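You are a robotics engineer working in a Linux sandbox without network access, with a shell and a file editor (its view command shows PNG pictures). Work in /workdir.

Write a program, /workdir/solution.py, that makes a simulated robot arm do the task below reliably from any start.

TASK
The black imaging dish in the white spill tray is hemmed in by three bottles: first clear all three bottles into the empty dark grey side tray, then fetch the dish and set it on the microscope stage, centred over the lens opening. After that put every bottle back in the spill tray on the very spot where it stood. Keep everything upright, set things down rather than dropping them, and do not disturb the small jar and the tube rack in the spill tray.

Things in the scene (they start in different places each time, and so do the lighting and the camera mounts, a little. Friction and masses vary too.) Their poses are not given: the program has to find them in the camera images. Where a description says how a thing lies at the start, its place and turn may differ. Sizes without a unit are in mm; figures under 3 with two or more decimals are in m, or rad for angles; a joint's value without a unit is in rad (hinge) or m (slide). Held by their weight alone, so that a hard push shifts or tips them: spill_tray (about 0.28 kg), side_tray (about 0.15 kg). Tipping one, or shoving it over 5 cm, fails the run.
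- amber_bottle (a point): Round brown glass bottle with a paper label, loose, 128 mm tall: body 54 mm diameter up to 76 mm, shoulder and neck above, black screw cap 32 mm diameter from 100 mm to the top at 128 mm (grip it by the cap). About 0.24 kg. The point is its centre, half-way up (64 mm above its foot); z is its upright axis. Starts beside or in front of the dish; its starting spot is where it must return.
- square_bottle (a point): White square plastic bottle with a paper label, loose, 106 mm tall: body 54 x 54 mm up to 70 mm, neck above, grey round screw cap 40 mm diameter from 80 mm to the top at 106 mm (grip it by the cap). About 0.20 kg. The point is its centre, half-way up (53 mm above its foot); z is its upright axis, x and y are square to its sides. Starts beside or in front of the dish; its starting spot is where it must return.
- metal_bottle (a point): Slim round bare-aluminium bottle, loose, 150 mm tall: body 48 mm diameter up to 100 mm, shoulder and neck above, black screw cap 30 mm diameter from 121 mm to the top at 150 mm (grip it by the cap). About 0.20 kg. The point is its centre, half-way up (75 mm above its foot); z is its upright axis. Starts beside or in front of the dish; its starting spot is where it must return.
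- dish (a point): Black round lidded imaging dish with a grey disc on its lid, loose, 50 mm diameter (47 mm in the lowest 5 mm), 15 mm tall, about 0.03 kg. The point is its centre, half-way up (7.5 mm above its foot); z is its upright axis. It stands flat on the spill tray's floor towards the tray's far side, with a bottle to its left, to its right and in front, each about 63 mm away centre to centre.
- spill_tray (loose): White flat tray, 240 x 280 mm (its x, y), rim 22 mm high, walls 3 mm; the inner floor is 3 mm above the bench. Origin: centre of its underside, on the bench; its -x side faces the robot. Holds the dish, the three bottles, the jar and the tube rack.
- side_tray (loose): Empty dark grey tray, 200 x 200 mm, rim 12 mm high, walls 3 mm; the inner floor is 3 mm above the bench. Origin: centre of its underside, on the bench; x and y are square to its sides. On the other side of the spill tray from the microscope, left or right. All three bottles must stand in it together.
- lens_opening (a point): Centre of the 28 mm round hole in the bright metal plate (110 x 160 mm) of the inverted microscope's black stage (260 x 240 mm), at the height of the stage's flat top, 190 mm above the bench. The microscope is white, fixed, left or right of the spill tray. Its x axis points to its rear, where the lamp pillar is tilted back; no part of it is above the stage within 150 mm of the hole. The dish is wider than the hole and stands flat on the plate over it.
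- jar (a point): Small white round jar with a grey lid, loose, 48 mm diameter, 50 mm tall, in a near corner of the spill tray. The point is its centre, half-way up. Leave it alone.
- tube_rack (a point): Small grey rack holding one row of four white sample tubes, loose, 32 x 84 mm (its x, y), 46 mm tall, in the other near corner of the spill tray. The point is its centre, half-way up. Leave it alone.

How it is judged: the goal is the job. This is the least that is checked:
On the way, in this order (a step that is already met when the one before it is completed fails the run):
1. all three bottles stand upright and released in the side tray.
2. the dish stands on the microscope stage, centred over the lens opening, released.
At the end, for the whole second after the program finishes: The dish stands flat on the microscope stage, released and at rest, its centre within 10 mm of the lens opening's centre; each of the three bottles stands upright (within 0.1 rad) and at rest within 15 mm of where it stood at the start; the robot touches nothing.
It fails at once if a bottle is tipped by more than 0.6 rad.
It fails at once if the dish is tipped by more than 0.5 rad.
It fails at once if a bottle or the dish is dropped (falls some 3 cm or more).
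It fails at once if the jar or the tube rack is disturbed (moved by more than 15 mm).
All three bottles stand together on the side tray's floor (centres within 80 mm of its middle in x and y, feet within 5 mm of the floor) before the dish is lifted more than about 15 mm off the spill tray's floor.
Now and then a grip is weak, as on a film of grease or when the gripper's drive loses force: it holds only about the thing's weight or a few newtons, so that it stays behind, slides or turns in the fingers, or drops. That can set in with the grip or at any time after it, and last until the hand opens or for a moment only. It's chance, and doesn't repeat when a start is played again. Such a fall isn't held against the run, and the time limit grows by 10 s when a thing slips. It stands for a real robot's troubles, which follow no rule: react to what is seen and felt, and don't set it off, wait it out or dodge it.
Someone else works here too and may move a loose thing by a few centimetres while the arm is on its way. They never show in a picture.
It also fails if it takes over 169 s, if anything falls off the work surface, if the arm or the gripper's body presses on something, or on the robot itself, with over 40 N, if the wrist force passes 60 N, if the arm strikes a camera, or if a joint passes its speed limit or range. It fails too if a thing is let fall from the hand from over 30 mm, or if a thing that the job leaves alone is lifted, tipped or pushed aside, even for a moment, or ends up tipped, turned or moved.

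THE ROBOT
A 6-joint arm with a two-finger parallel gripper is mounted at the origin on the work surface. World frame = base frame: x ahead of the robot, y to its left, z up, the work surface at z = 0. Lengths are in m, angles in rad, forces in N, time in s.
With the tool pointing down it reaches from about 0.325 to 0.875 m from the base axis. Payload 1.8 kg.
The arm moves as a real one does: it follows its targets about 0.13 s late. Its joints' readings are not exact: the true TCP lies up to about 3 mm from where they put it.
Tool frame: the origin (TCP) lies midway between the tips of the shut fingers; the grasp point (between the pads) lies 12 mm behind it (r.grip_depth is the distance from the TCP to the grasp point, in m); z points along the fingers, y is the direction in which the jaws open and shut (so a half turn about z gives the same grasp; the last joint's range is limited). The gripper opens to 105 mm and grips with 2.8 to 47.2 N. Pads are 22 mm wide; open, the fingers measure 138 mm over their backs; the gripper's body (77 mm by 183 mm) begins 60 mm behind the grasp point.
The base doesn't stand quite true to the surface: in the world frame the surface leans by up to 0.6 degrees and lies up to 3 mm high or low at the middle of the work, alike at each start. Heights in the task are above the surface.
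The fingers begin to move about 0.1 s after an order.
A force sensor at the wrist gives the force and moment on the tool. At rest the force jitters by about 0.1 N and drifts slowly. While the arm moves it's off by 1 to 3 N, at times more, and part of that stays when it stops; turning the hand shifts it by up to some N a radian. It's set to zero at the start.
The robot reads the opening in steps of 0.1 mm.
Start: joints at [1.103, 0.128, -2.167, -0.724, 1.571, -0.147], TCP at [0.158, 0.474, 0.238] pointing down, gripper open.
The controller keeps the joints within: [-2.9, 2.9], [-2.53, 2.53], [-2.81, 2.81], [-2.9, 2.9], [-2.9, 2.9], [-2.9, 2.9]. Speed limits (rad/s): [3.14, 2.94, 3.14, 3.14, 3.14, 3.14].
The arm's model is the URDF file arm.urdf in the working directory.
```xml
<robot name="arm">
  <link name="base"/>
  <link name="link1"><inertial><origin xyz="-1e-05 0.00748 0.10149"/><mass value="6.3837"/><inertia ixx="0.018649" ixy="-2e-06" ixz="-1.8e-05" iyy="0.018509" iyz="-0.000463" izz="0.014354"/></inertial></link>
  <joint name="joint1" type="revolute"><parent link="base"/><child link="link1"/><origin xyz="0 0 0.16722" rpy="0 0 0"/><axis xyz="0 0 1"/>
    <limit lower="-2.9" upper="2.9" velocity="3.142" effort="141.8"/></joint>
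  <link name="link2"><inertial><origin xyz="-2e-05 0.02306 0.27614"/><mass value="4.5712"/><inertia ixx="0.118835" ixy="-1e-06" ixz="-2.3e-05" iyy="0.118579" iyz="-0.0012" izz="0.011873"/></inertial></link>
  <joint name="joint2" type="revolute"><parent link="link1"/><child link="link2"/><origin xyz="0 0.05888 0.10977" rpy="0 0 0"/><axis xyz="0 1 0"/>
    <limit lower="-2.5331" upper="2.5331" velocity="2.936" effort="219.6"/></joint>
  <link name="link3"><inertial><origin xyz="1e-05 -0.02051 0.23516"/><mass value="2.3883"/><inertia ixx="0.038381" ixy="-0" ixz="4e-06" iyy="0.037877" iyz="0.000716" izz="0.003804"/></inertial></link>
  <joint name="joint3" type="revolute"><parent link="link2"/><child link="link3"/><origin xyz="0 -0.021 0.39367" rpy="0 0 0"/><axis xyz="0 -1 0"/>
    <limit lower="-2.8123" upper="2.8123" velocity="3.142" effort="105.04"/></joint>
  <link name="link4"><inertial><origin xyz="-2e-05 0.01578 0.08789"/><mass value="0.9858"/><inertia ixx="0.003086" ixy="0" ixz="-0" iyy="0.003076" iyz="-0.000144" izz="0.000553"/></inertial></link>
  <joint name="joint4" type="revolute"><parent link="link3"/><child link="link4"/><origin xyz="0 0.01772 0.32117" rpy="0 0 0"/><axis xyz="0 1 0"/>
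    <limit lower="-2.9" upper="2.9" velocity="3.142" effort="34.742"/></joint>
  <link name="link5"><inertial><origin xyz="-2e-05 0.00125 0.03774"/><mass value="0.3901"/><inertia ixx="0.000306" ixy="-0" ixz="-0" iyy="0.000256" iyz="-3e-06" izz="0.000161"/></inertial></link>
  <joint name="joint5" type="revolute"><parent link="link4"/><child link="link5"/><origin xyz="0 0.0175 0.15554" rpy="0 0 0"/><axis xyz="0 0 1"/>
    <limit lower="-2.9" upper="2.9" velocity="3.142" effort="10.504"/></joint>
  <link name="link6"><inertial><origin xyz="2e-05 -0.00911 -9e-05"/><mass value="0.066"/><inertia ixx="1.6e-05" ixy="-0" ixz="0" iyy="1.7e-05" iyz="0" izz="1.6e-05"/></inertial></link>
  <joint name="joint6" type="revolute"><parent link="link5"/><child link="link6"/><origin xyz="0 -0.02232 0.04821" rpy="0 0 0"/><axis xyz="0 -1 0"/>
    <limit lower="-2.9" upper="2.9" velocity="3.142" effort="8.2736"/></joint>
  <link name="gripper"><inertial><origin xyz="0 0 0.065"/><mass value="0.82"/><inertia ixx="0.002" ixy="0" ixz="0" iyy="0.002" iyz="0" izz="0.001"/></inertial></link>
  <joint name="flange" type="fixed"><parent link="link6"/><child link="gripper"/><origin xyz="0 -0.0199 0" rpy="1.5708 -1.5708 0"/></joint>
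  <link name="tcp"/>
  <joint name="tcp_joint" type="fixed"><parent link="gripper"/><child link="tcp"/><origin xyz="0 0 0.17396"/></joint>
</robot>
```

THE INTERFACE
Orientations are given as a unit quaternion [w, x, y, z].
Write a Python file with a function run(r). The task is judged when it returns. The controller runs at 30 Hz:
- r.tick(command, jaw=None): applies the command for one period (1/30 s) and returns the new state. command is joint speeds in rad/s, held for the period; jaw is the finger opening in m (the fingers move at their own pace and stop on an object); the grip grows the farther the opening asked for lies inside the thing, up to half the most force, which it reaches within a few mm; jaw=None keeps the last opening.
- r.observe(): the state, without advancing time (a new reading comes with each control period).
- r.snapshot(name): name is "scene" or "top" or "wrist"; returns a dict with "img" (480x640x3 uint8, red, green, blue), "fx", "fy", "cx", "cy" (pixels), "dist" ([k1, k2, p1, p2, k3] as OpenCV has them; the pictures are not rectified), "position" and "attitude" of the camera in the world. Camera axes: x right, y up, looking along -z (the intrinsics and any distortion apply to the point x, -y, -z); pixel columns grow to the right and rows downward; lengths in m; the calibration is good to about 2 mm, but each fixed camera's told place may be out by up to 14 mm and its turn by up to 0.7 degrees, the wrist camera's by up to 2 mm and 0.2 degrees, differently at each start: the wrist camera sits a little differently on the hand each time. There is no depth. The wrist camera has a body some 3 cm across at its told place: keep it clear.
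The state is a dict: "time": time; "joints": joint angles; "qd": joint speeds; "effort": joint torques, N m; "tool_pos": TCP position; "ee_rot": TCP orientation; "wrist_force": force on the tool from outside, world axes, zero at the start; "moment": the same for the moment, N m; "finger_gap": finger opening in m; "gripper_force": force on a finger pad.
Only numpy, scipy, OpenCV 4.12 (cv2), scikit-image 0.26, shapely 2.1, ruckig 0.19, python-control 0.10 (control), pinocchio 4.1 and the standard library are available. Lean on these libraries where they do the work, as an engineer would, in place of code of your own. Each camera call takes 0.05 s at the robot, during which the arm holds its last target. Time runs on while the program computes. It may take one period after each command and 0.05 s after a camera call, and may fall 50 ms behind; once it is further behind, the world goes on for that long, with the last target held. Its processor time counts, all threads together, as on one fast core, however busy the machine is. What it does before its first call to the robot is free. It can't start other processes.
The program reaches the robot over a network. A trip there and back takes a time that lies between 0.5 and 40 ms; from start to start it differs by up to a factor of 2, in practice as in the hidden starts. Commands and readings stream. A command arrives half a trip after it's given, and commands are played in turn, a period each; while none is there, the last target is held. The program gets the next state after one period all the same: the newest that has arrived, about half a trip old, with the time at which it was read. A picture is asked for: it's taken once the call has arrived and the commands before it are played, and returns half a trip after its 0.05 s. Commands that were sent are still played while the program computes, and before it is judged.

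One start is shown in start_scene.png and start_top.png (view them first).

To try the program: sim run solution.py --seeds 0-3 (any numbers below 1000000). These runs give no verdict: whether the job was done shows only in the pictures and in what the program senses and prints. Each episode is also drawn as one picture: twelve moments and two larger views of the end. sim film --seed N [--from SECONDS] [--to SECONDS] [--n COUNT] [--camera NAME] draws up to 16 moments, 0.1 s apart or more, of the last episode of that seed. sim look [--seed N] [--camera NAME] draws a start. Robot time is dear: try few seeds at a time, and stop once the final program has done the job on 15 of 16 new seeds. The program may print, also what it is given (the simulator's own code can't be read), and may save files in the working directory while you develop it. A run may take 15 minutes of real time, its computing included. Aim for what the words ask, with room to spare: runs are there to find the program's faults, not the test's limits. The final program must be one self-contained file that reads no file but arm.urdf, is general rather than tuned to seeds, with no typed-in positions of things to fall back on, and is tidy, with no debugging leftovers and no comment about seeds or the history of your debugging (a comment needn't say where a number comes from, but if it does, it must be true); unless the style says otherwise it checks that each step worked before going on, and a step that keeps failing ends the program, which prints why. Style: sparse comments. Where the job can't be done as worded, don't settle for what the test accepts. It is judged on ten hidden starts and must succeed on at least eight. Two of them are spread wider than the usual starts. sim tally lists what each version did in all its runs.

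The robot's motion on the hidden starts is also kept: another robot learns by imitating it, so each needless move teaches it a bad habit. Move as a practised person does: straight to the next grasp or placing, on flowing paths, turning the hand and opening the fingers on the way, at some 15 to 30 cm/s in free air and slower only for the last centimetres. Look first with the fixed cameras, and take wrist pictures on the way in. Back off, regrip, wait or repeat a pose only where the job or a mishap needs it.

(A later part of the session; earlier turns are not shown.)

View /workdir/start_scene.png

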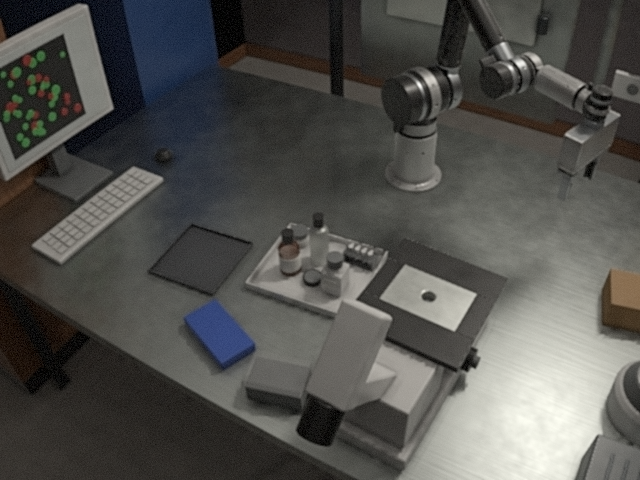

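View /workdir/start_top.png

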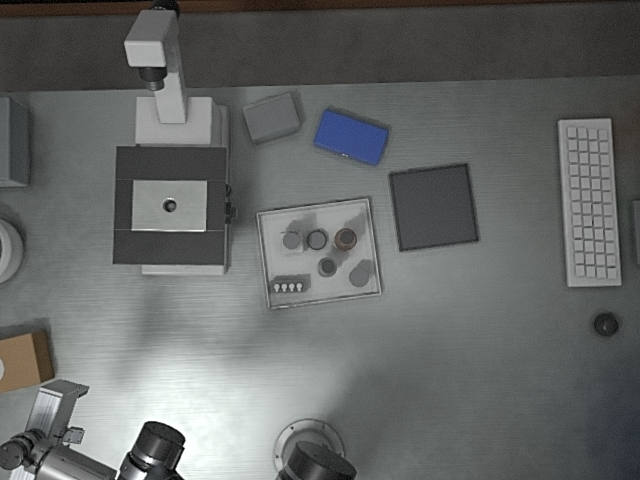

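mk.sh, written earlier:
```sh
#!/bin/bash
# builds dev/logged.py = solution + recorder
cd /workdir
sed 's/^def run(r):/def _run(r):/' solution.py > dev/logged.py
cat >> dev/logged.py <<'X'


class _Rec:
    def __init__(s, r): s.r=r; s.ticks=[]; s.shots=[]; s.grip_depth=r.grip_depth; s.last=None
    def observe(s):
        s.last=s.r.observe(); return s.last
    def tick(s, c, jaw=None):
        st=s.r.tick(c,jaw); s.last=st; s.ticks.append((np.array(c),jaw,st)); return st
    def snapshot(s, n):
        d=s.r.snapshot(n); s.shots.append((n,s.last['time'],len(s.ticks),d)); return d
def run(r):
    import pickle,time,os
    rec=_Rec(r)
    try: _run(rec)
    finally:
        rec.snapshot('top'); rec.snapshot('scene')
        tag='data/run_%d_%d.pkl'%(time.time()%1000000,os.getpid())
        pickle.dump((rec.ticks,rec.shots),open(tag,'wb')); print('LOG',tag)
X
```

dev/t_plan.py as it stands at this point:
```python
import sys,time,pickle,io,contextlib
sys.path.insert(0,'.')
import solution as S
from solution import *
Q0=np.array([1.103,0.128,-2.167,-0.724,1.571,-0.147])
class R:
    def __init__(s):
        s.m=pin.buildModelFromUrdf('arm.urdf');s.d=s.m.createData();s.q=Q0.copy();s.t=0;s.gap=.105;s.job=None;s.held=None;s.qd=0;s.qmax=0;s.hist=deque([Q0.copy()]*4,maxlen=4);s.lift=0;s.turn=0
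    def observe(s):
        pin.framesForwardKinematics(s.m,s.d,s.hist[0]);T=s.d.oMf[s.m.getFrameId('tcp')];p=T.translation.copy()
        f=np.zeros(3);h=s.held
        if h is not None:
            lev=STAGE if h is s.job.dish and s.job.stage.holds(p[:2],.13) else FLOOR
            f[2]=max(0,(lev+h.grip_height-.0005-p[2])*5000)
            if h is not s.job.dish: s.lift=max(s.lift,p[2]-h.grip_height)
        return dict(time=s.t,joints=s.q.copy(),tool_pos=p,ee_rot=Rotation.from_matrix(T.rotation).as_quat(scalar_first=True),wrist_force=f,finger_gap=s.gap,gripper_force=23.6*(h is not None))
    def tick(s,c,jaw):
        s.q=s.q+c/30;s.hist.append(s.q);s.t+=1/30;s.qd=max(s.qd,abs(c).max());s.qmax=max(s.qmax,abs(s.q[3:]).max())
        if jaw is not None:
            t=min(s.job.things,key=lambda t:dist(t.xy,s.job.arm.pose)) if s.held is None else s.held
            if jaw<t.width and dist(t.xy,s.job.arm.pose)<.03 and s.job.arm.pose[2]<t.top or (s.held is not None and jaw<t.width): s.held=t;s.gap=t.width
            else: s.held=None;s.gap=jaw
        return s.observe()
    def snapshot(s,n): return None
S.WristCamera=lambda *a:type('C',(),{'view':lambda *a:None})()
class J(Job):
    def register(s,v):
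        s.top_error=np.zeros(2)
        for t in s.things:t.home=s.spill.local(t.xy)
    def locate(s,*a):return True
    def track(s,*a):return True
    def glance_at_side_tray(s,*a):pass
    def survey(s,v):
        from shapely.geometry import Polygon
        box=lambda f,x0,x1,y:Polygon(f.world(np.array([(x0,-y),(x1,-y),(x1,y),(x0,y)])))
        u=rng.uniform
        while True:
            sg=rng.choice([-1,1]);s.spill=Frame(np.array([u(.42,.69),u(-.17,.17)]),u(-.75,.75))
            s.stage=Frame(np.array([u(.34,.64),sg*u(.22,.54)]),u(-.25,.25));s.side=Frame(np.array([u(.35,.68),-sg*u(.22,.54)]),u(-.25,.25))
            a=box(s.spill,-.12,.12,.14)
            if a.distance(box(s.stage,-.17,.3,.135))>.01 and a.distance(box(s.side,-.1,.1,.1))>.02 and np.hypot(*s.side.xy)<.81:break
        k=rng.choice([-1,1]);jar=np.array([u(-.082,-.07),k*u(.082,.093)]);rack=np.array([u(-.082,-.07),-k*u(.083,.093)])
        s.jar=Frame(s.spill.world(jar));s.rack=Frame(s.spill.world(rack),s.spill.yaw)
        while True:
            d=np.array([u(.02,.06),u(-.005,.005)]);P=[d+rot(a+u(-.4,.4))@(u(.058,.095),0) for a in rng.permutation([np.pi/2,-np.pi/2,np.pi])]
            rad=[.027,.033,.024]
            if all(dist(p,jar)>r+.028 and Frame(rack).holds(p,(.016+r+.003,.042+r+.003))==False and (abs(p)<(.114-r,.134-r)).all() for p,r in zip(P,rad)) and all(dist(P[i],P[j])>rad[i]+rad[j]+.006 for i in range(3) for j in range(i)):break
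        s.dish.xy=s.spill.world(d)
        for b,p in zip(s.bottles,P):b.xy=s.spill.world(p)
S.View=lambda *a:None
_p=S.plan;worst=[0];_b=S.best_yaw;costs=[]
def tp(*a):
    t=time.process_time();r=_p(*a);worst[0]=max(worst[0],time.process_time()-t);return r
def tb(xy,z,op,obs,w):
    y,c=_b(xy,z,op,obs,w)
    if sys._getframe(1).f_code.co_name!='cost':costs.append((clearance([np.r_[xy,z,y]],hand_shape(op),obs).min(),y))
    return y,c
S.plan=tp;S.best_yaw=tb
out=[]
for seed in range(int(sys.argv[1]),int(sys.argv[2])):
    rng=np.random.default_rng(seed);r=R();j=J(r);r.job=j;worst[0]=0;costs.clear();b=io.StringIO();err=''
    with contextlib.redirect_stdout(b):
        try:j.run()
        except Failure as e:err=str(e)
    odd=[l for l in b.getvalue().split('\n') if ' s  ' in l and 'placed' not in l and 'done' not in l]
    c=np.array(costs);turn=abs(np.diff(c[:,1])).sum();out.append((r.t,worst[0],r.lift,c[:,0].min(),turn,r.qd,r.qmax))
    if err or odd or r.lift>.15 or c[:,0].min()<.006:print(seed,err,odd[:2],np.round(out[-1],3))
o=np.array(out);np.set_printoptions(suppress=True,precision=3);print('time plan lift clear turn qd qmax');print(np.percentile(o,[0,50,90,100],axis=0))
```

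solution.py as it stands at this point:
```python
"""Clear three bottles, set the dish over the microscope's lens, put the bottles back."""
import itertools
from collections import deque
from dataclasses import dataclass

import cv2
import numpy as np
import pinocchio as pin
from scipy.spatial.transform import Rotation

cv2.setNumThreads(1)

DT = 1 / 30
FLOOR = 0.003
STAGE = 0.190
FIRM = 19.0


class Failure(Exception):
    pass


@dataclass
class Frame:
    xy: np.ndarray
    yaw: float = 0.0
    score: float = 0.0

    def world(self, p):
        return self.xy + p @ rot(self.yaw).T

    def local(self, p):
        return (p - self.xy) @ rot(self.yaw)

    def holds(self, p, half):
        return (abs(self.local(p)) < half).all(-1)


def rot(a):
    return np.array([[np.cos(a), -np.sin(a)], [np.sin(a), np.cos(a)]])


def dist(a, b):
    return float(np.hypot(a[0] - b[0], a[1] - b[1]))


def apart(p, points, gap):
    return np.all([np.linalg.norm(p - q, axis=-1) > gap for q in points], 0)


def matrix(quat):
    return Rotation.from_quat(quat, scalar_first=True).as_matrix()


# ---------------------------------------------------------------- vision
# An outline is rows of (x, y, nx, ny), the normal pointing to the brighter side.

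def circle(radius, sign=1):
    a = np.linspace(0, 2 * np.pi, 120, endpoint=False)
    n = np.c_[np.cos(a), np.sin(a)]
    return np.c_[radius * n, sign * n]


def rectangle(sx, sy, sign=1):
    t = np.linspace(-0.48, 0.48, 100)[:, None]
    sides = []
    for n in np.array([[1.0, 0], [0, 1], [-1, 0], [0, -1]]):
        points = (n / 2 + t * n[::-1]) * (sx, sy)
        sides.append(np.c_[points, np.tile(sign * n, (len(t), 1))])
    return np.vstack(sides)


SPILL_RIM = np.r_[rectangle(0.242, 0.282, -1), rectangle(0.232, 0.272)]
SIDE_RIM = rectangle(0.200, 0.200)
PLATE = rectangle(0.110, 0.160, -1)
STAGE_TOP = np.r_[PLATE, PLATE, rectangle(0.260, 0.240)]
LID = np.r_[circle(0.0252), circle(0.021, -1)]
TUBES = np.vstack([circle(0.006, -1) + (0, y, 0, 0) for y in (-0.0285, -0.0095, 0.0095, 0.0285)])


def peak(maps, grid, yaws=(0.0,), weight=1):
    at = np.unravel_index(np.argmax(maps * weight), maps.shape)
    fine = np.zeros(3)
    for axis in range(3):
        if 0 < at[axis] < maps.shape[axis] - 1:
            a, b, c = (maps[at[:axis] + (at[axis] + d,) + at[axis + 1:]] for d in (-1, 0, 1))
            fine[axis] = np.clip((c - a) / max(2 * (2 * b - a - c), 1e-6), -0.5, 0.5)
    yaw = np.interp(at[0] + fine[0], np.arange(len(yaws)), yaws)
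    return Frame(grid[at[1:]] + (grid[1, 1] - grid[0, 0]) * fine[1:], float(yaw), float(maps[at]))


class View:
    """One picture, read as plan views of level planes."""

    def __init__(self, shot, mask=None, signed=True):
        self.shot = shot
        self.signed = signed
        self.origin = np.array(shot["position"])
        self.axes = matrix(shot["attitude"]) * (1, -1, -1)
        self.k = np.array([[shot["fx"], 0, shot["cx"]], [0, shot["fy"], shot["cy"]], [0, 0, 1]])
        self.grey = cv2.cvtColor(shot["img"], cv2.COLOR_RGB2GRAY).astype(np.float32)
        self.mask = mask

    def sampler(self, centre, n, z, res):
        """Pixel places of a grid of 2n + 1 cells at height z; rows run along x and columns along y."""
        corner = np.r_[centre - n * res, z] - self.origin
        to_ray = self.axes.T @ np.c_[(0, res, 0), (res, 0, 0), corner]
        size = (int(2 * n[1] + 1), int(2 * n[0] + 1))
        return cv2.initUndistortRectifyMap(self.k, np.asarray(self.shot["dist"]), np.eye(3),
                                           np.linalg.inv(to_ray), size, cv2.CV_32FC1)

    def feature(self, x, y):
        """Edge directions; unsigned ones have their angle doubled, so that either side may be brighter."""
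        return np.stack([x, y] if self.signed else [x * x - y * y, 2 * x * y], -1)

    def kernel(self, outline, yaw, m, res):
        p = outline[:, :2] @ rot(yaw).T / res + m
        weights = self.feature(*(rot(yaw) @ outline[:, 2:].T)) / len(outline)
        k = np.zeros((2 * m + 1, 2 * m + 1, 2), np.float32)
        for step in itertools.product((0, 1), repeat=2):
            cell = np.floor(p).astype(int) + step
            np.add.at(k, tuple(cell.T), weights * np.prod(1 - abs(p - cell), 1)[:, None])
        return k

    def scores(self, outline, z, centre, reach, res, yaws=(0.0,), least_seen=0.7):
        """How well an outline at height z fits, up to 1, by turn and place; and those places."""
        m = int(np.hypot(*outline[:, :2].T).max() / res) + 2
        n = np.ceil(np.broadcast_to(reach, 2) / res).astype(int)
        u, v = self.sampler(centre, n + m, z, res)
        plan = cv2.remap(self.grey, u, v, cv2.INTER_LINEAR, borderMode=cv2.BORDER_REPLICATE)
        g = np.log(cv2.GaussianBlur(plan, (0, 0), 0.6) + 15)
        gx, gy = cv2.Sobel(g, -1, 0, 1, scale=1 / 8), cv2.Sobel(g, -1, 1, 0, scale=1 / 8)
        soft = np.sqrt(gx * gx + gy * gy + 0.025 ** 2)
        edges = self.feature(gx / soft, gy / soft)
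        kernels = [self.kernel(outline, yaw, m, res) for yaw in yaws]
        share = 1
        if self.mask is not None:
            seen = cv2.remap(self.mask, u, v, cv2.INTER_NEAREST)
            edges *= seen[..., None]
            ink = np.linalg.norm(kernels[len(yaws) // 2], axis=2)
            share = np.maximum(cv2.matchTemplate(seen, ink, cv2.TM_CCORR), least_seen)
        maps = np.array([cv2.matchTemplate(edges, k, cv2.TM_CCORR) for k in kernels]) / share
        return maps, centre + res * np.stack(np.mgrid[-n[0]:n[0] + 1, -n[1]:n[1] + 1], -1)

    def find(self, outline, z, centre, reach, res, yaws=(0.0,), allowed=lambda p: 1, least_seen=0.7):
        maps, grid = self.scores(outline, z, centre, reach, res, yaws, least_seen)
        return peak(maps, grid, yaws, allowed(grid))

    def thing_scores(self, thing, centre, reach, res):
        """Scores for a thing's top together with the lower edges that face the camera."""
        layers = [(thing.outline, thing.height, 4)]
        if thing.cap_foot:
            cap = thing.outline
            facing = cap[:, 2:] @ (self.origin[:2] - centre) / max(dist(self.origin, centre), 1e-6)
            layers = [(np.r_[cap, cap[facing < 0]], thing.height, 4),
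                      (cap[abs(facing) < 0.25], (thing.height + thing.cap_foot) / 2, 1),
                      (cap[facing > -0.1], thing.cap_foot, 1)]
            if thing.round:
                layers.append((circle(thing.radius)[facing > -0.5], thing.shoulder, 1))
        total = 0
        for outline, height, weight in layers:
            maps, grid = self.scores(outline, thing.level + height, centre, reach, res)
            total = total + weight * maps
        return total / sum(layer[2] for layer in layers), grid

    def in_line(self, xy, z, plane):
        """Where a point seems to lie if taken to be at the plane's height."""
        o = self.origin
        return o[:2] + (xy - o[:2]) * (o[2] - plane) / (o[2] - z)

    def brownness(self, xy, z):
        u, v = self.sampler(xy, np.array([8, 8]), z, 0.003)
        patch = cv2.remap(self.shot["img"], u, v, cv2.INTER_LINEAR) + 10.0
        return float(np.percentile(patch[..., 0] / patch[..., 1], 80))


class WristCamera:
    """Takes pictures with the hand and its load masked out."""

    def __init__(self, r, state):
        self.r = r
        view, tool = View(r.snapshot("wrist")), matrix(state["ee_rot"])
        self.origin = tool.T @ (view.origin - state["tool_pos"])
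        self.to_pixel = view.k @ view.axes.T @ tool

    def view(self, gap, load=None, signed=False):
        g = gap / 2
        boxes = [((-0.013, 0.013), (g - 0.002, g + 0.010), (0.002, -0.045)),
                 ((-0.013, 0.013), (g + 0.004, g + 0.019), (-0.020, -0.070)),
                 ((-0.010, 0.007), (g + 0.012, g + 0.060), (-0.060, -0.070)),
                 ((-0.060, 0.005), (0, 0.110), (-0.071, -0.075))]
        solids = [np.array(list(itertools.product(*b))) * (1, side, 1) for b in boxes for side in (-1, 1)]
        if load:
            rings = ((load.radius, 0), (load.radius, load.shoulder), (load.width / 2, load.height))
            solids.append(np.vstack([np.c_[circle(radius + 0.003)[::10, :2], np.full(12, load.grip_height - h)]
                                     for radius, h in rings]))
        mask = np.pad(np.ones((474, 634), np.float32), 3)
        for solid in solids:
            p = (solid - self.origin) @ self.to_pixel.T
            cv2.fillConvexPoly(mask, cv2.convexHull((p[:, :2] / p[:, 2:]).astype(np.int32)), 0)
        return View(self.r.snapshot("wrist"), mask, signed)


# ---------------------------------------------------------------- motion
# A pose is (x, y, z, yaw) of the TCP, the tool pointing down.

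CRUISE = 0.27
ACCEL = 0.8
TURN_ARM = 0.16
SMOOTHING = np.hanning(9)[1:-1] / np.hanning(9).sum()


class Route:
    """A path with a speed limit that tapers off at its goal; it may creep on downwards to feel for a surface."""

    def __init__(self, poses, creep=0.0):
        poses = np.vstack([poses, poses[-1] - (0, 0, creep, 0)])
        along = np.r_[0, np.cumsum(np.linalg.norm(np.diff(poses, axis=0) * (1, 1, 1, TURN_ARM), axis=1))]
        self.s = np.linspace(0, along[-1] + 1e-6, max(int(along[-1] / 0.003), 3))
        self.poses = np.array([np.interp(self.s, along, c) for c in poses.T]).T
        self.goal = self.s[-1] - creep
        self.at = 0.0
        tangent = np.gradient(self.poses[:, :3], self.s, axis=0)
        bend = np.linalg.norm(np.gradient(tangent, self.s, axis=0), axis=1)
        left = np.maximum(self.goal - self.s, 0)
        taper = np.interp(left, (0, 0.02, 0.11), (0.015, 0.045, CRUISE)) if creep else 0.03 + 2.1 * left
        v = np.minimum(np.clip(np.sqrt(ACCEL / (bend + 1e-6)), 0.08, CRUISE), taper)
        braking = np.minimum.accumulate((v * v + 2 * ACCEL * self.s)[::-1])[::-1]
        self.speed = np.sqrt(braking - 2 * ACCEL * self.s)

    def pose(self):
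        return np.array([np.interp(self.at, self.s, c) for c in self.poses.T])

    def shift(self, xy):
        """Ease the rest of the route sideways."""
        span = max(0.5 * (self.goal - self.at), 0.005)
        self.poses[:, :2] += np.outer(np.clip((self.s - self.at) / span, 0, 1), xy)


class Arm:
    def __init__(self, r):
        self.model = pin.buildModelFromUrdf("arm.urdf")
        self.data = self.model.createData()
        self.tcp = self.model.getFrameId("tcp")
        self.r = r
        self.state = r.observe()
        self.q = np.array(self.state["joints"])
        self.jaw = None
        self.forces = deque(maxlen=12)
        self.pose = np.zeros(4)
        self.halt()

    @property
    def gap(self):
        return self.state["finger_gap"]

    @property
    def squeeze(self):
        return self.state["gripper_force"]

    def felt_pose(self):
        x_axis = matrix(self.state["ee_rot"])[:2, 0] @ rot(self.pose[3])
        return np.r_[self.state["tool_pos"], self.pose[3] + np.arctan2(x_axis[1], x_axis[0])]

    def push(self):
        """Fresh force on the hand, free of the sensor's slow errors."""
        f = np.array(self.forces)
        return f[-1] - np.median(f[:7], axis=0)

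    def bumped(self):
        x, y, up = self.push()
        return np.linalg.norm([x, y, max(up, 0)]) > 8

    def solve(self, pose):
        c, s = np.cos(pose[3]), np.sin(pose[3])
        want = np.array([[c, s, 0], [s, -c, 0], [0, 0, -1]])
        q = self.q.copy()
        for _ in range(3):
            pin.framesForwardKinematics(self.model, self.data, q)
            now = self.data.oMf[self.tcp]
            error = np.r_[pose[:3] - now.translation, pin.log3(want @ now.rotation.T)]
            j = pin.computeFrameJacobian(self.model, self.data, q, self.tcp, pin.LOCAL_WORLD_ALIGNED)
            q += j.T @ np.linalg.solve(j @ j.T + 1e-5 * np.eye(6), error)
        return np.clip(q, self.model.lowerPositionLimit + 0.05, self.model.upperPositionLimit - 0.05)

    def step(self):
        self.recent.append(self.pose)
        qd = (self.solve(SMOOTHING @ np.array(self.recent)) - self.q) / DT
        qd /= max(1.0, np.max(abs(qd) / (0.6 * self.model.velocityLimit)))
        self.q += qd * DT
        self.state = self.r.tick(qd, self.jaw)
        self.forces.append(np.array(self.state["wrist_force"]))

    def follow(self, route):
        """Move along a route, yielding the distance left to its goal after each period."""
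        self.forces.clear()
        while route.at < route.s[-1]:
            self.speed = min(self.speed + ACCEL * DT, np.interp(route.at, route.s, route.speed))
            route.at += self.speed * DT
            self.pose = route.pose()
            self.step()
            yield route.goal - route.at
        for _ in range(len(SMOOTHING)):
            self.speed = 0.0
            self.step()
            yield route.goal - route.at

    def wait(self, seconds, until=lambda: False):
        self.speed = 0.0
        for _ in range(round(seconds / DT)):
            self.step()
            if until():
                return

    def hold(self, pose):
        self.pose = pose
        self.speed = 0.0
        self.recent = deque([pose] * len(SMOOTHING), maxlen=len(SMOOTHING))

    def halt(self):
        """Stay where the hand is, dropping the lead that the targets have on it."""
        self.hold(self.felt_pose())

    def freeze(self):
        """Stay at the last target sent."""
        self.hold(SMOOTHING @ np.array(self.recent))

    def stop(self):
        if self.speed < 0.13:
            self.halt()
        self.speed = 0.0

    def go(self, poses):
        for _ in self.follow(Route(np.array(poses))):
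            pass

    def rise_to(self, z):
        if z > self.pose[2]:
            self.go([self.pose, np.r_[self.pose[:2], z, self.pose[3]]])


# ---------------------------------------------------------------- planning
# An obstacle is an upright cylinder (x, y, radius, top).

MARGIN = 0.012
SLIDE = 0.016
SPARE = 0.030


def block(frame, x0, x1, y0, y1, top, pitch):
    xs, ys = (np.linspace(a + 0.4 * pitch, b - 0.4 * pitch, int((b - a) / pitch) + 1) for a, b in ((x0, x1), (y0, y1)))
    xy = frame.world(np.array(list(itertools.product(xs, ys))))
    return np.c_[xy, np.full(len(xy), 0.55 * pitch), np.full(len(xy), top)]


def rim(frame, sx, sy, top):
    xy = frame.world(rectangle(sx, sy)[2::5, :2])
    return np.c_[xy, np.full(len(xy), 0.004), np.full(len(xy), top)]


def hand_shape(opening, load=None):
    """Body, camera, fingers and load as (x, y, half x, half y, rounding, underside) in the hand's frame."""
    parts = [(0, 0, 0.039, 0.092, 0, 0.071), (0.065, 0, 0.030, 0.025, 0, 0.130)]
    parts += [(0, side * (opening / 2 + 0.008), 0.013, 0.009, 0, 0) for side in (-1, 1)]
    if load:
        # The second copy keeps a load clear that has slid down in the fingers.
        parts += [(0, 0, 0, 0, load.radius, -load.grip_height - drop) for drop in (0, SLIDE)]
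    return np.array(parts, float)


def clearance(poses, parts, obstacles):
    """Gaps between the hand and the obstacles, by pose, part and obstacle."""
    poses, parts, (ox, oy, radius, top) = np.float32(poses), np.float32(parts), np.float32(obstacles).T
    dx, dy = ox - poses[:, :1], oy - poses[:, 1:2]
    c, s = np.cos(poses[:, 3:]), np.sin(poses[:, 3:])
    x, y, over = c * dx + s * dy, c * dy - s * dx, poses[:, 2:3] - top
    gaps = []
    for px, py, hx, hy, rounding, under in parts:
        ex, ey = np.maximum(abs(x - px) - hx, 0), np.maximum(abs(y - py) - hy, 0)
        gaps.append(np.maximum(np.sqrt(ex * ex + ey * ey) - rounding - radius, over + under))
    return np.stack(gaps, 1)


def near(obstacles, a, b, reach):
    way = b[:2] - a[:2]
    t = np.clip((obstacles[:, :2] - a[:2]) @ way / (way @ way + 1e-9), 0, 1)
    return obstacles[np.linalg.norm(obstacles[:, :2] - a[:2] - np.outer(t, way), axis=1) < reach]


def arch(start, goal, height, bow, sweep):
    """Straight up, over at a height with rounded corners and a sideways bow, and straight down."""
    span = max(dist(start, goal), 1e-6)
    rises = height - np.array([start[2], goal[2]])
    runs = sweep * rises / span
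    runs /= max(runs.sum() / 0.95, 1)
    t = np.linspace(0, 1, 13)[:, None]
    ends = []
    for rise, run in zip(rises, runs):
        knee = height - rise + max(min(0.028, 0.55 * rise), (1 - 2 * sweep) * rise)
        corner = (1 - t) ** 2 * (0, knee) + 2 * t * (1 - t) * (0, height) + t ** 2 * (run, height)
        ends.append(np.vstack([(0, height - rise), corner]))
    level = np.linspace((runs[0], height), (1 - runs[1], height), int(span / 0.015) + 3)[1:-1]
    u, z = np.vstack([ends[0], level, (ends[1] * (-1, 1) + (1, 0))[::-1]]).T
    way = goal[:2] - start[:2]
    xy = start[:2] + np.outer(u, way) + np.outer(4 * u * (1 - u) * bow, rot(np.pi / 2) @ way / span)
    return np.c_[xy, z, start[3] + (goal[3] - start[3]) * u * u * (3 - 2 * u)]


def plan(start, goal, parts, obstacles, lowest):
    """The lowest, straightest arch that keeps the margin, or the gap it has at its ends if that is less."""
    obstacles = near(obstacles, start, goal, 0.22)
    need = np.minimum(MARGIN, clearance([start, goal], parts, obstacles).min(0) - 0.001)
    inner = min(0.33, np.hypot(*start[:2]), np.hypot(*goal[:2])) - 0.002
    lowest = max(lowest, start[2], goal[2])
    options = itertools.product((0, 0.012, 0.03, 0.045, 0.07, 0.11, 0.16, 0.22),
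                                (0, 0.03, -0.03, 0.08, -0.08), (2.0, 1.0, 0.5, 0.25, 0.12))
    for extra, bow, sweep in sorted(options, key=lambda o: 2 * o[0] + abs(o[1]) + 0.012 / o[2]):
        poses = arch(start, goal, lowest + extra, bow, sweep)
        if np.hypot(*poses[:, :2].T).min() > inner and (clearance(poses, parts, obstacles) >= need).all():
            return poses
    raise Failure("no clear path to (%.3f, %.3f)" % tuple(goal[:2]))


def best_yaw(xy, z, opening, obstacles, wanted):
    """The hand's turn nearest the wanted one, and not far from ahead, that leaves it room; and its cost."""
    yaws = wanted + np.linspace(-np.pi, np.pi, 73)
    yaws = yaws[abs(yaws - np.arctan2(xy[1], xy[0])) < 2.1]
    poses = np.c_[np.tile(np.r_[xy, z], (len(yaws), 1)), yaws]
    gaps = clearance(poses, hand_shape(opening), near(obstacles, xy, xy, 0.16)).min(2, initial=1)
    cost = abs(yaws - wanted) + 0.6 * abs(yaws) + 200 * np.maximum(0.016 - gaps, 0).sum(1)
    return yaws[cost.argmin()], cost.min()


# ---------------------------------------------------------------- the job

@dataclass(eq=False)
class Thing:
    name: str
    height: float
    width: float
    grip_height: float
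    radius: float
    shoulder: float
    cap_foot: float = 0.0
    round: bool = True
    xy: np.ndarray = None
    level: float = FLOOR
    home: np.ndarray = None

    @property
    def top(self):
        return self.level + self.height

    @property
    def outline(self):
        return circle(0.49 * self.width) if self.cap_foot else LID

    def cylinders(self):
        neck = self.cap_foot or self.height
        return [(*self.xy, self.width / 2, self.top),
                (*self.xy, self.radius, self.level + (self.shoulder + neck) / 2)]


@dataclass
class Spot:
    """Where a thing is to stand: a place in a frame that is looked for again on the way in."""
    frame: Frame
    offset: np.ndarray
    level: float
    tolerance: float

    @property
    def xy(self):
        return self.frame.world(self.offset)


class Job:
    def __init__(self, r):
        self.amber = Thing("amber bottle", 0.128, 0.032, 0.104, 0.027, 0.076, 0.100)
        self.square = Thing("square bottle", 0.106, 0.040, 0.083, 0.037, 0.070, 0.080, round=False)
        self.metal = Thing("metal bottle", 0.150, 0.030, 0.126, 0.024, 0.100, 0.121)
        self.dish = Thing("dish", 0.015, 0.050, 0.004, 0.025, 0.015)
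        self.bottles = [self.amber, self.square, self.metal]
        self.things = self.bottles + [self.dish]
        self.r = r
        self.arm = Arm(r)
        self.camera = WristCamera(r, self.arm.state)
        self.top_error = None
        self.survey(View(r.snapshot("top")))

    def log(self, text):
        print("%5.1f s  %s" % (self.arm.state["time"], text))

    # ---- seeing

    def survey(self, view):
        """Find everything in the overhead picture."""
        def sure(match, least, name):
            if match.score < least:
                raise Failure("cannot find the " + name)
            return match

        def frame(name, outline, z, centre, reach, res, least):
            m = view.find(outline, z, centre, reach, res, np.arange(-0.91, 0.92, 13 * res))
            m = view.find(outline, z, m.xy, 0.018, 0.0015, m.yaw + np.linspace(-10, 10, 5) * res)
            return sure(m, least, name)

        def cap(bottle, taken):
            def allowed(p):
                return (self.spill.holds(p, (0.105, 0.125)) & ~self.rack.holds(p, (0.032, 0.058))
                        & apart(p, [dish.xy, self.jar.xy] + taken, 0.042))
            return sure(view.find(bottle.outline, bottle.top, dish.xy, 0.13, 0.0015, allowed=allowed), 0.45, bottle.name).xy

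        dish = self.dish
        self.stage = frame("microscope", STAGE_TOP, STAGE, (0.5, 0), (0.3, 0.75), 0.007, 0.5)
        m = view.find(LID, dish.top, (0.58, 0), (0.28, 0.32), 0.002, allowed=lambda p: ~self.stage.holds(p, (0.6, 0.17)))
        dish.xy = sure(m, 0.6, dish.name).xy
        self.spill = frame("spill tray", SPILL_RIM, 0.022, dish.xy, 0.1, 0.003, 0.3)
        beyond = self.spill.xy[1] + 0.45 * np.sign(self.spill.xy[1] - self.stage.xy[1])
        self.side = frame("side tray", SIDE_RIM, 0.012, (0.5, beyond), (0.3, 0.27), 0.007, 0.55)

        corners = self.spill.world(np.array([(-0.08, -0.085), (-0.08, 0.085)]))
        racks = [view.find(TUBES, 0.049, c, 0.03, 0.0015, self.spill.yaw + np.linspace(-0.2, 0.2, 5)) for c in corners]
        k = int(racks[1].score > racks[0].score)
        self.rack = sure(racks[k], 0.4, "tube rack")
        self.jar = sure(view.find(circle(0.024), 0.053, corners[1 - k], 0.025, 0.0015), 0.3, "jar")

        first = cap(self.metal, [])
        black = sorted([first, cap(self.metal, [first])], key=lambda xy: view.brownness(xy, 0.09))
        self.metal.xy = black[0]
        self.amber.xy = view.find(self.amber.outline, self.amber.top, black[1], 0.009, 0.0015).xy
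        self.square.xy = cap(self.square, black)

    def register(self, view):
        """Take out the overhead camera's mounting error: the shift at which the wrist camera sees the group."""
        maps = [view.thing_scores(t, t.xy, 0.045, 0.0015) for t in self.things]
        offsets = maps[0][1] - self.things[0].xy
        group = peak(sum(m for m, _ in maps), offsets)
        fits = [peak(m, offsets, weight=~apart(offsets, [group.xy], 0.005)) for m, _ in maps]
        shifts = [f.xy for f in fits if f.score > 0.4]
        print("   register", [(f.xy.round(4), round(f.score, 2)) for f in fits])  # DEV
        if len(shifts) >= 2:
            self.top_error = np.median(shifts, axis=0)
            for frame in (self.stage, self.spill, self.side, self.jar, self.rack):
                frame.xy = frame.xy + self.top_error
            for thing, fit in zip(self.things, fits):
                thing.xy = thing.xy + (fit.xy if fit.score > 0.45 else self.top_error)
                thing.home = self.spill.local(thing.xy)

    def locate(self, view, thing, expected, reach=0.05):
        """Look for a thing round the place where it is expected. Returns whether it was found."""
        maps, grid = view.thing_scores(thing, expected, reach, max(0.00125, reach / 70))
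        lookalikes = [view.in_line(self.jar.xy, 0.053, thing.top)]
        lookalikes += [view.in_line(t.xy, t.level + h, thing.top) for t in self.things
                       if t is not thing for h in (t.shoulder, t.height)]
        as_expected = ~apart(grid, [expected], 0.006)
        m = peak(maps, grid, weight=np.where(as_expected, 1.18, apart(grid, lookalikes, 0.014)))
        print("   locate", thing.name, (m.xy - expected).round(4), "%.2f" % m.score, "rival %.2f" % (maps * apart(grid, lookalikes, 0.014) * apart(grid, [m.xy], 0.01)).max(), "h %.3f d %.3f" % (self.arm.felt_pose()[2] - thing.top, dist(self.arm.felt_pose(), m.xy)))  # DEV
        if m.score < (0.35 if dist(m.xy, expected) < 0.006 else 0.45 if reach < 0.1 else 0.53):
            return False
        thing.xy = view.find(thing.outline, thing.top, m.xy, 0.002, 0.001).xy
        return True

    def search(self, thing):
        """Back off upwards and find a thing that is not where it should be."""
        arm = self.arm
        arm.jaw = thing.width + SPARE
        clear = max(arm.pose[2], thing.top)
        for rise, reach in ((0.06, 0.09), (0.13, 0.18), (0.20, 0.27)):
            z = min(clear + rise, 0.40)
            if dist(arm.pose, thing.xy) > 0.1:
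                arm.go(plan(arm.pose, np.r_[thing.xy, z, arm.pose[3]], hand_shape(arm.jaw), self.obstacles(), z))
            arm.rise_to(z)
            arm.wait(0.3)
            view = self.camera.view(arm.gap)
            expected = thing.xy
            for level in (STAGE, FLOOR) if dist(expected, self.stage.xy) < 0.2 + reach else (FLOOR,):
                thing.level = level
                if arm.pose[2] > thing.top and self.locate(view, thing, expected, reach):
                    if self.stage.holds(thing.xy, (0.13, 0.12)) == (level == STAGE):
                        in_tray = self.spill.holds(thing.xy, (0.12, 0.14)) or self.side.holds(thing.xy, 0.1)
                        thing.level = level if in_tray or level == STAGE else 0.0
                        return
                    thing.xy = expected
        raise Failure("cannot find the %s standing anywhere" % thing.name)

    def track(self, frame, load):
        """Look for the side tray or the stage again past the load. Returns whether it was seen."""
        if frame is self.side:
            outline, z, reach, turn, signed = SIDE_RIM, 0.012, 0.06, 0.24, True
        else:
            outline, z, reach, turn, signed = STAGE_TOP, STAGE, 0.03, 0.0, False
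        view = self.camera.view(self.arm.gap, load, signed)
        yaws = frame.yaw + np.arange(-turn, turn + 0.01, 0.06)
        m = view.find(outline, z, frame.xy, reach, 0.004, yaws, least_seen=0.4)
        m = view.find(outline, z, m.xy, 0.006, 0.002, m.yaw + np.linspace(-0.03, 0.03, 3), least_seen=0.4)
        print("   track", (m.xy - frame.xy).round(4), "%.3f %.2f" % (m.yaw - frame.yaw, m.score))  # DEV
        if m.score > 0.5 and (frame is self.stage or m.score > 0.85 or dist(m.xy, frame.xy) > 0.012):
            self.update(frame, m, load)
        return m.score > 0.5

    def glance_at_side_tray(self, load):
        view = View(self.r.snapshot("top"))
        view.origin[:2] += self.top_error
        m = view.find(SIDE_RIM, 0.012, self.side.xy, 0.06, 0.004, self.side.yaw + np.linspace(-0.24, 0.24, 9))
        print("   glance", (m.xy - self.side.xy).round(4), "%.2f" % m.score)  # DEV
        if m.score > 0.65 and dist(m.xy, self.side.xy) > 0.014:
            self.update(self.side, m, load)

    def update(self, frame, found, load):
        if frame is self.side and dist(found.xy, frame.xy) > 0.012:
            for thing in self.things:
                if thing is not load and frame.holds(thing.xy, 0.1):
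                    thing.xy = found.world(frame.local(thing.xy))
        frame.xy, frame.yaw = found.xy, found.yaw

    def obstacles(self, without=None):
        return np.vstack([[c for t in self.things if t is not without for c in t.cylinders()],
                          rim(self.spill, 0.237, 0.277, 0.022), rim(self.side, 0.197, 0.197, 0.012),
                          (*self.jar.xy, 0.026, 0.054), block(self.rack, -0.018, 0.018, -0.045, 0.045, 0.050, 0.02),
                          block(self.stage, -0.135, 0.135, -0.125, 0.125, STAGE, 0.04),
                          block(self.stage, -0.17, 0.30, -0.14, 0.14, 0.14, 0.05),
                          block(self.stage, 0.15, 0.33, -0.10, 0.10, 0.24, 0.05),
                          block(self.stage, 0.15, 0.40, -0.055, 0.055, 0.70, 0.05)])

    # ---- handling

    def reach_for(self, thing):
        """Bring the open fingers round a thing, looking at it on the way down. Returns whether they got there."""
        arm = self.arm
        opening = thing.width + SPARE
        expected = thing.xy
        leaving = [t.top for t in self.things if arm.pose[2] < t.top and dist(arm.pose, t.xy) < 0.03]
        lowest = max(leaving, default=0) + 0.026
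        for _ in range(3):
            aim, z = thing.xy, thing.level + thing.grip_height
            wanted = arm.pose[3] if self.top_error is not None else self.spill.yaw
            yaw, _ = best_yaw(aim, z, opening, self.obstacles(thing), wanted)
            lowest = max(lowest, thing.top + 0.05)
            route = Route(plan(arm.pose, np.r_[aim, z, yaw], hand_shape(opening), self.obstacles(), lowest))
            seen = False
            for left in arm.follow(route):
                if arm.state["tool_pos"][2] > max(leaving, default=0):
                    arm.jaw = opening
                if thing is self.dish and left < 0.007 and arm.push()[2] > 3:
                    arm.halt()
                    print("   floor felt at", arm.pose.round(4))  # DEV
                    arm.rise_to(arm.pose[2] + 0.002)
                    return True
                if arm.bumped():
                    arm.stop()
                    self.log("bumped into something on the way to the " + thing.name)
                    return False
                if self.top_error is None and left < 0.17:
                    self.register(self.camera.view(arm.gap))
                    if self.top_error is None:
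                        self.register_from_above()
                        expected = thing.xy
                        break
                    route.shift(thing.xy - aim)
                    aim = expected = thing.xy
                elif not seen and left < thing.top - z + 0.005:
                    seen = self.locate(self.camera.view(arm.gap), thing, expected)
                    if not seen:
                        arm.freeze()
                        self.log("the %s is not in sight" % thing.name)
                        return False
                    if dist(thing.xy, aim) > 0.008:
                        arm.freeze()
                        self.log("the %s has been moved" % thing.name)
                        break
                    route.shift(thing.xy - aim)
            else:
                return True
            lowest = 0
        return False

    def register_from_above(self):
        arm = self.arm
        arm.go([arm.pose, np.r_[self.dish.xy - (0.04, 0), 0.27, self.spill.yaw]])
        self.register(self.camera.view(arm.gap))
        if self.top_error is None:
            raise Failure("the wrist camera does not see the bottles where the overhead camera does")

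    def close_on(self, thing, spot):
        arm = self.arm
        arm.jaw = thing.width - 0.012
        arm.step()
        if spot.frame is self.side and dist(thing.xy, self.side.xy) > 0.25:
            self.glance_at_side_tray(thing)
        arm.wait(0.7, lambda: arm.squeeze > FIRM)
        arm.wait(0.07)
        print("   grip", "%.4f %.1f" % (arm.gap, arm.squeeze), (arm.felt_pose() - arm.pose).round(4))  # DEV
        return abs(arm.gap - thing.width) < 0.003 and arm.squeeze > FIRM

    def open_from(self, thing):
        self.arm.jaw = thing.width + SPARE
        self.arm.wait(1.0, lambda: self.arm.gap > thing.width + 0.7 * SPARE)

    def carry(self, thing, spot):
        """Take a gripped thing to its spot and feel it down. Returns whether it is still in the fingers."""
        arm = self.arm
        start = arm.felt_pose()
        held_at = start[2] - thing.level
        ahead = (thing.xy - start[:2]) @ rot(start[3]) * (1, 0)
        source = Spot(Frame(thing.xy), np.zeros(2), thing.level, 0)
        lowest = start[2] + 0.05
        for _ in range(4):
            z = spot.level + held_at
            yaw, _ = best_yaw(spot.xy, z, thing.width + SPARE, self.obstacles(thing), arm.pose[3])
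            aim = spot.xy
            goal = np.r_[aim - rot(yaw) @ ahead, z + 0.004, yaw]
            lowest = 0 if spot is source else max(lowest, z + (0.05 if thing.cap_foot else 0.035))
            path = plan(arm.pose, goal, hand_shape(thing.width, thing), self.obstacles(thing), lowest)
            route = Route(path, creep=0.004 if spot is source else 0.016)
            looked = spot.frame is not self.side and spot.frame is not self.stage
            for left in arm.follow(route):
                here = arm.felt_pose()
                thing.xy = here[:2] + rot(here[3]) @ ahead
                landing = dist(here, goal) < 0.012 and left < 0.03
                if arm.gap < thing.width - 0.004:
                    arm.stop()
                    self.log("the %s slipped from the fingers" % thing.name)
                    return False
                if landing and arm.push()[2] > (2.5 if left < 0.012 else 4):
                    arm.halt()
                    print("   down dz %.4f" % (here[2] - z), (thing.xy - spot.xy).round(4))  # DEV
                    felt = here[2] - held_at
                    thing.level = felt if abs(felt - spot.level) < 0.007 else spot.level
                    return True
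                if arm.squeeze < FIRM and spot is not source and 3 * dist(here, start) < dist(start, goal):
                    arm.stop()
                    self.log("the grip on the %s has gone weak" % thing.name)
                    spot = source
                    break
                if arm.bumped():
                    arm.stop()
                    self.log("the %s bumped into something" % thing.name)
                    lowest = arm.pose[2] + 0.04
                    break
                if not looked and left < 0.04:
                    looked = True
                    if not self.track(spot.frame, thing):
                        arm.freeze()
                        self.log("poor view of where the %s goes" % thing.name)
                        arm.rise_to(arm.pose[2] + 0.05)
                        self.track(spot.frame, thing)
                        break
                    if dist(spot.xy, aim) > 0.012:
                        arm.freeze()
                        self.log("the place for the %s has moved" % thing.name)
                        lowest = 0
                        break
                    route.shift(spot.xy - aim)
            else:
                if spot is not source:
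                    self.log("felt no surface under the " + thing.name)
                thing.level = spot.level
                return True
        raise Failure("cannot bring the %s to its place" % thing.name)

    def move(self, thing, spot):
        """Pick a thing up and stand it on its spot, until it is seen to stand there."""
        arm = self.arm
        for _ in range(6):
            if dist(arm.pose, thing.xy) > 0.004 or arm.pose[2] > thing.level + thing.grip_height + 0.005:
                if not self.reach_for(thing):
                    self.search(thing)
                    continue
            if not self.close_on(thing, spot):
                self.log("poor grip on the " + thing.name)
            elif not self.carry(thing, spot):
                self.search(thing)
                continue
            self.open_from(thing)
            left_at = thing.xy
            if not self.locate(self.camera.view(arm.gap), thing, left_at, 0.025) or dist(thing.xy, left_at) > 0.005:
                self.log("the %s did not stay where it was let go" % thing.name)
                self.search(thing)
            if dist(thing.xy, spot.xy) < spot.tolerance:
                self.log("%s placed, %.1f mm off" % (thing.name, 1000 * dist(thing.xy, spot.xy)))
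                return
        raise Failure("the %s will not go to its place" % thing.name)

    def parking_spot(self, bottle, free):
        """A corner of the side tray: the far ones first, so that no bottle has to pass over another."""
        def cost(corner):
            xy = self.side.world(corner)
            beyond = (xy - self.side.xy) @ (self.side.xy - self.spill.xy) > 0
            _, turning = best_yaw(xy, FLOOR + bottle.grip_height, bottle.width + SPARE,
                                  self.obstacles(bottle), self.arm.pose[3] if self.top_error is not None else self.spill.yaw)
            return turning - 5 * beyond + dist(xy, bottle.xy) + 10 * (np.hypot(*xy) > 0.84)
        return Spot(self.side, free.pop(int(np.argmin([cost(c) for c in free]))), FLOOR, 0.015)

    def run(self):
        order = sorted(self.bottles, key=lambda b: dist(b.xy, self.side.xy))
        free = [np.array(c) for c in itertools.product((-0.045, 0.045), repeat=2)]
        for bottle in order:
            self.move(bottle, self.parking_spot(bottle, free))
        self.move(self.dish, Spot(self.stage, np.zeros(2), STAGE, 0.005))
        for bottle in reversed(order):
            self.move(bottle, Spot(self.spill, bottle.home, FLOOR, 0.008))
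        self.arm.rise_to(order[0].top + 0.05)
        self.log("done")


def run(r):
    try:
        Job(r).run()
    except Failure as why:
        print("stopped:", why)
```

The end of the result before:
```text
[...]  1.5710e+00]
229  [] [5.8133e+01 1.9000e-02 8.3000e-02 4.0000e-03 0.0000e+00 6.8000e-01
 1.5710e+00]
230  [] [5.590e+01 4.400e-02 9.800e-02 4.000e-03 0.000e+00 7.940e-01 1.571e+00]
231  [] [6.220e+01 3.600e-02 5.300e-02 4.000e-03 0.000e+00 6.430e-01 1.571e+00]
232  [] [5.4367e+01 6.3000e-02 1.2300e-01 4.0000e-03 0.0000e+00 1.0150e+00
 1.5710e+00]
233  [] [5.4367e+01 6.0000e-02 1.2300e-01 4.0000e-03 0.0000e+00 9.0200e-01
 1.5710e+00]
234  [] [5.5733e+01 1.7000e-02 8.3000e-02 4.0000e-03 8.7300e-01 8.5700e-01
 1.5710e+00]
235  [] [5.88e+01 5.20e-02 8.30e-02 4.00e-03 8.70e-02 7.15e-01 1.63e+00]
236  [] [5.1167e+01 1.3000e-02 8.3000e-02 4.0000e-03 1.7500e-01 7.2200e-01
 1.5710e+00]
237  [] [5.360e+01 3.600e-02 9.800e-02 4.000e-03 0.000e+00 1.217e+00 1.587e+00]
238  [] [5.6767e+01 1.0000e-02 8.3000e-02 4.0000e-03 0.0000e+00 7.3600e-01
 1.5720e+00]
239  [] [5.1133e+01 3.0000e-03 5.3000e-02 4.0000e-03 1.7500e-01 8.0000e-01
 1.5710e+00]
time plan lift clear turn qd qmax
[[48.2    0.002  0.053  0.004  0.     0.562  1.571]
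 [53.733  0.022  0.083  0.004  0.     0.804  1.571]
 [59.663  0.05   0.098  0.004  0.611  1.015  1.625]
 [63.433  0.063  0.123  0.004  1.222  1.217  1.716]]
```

```bash
cd /workdir; sed -i 's/c\[:,0\].min()<.006/c[:,0].min()<.0035/' dev/t_plan.py; python - <<'E'
s=open('dev/mk.sh').read()
s=s.replace('''def run(r):
    import pickle''','''_J=[];_init=Job.__init__
def _i(self,r):
    _J.append(self);_init(self,r)
Job.__init__=_i
def _audit(rec):
    import copy
    j=_J[0];a=j.arm;a.rise_to(0.24);a.go([a.pose,np.r_[0.33,0.6*j.side.xy[1],0.26,a.pose[3]]]);a.wait(0.2)
    v0=View([d for n,t,k,d in rec.shots if n=='top'][0]);v1=View(rec.snapshot('top'))
    for t in j.things:t.level=FLOOR
    j.survey(v0);o=[]
    for n,ol,z,xy,yaw in [(t.name[:5],t.outline,t.top,t.xy,0) for t in j.bottles]+[('jar',circle(.024),.053,j.jar.xy,0),('rack',TUBES,.049,j.rack.xy,j.rack.yaw),('tray',SPILL_RIM,.022,j.spill.xy,j.spill.yaw)]:
        p,q=(v.find(ol,z,xy,.02,.001,(yaw,)) for v in(v0,v1));o.append('%s %.1f(%.1f)'%(n,1000*dist(p.xy,q.xy),q.score))
    q=v1.find(LID,STAGE+.015,j.stage.xy,.02,.001);o.append('dish %.1f(%.1f)'%(1000*dist(q.xy,j.stage.xy),q.score))
    print('AUDIT mm',' '.join(o))
def run(r):
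    import pickle''')
s=s.replace("    try: _run(rec)\n","    try: _run(rec);_audit(rec)\n").replace("try: rec.snapshot('top'); rec.snapshot('scene')","try: pass")
open('dev/mk.sh','w').write(s)
E
dev/mk.sh; rm data/run_219218* data/run_21913* data/run_219274*; sim run dev/logged.py --seeds 20-27 > o.txt; grep -vE "locate|grip 0|down dz|glance|placed|track|register" o.txt | cut -c1-220; grep track o.txt | awk '{print $NF}' | sort | head -5; grep locate o.txt | sed 's/.*] //' | sort | head -8
```

```text
seed 20: ran (63.23 s, 0.88 s of it while the program computed)
  peaks (forces smoothed over 0.04 s; joint_speed as a share of its limit): {'wrist_N': 12.05, 'joint_speed': 0.25}; upsets: ['side_tray was moved 26 mm at 6.0 s']
  printed:
      6.8 s  the place for the amber bottle has moved
     57.6 s  done
    AUDIT mm amber 2.5(0.9) squar 1.4(0.9) metal 0.4(0.9) jar 0.0(0.9) rack 0.1(0.9) tray 0.0(0.9) dish 2.6(1.0)
    LOG data/run_219566_31524.pkl
seed 21: ran (64.63 s, 0.76 s of it while the program computed)
  peaks (forces smoothed over 0.04 s; joint_speed as a share of its limit): {'wrist_N': 9.82, 'joint_speed': 0.24}
  printed:
     59.3 s  done
    AUDIT mm amber 1.0(0.9) squar 3.0(0.5) metal 2.6(0.8) jar 0.4(0.7) rack 0.1(0.9) tray 0.0(0.7) dish 1.4(0.9)
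    LOG data/run_219568_31525.pkl
seed 22: ran (57.81 s, 0.8 s of it while the program computed)
  peaks (forces smoothed over 0.04 s; joint_speed as a share of its limit): {'wrist_N': 13.83, 'joint_speed': 0.37}
  printed:
     53.0 s  done
    AUDIT mm amber 3.9(0.9) squar 3.2(0.8) metal 2.3(0.9) jar 1.0(0.8) rack 0.0(0.9) tray 0.1(0.9) dish 2.0(1.0)
    LOG data/run_219559_31530.pkl
seed 23: ran (68.54 s, 0.72 s of it while the program computed)
  peaks (forces smoothed over 0.04 s; joint_speed as a share of its limit): {'wrist_N': 10.08, 'joint_speed': 0.22}; upsets: ['side_tray was moved 27 mm at 6.3 s']
  printed:
      7.2 s  the place for the amber bottle has moved
     63.1 s  done
    AUDIT mm amber 0.3(0.9) squar 0.7(0.6) metal 3.3(0.9) jar 0.3(0.5) rack 0.1(0.9) tray 0.0(0.8) dish 1.4(1.0)
    LOG data/run_219572_31528.pkl
seed 24: ran (59.01 s, 0.74 s of it while the program computed)
  peaks (forces smoothed over 0.04 s; joint_speed as a share of its limit): {'wrist_N': 12.4, 'joint_speed': 0.24}; upsets: ['side_tray was moved 35 mm at 1.5 s']
  printed:
     54.2 s  done
    AUDIT mm amber 2.4(0.9) squar 2.4(0.7) metal 1.8(1.0) jar 0.3(0.8) rack 0.1(0.9) tray 0.1(0.7) dish 2.4(1.0)
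    LOG data/run_219642_3843.pkl
seed 25: ran (58.27 s, 0.82 s of it while the program computed)
  peaks (forces smoothed over 0.04 s; joint_speed as a share of its limit): {'wrist_N': 14.26, 'joint_speed': 0.29}
  printed:
     53.3 s  done
    AUDIT mm amber 2.8(0.9) squar 2.8(0.6) metal 2.9(0.9) jar 0.1(0.7) rack 0.1(0.9) tray 0.0(0.8) dish 2.5(1.0)
    LOG data/run_219650_4191.pkl
seed 26: ran (62.48 s, 0.8 s of it while the program computed)
  peaks (forces smoothed over 0.04 s; joint_speed as a share of its limit): {'wrist_N': 8.8, 'joint_speed': 0.22}
  printed:
     57.0 s  done
    AUDIT mm amber 0.7(0.9) squar 0.9(0.9) metal 1.9(1.0) jar 0.1(0.9) rack 0.2(0.9) tray 0.1(0.9) dish 3.8(1.0)
    LOG data/run_219674_4292.pkl
seed 27: ran (70.54 s, 0.68 s of it while the program computed)
  peaks (forces smoothed over 0.04 s; joint_speed as a share of its limit): {'wrist_N': 12.93, 'joint_speed': 0.27}; upsets: ['side_tray was moved 32 mm at 6.6 s']
  printed:
      7.5 s  the place for the amber bottle has moved
     65.0 s  done
    AUDIT mm amber 0.6(1.0) squar 2.4(0.5) metal 2.3(0.9) jar 0.4(0.6) rack 0.1(0.9) tray 0.1(0.9) dish 1.0(1.0)
    LOG data/run_219674_4573.pkl
seed 20 drawn, picture: /workdir/pics/film_39_20.png
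seed 21 drawn, picture: /workdir/pics/film_39_21.png
seed 22 drawn, picture: /workdir/pics/film_39_22.png
seed 23 drawn, picture: /workdir/pics/film_39_23.png
seed 24 drawn, picture: /workdir/pics/film_39_24.png
seed 25 drawn, picture: /workdir/pics/film_39_25.png
seed 26 drawn, picture: /workdir/pics/film_39_26.png
seed 27 drawn, picture: /workdir/pics/film_39_27.png
8 run
0.71
0.76
0.76
0.77
0.80
0.36 rival 0.27 h -0.023 d 0.002
0.38 rival 0.28 h -0.023 d 0.002
0.41 rival 0.29 h -0.024 d 0.002
0.46 rival 0.29 h -0.023 d 0.001
0.47 rival 0.30 h -0.024 d 0.002
0.47 rival 0.32 h 0.038 d 0.026
0.47 rival 0.35 h -0.024 d 0.003
0.51 rival 0.24 h -0.023 d 0.003
```

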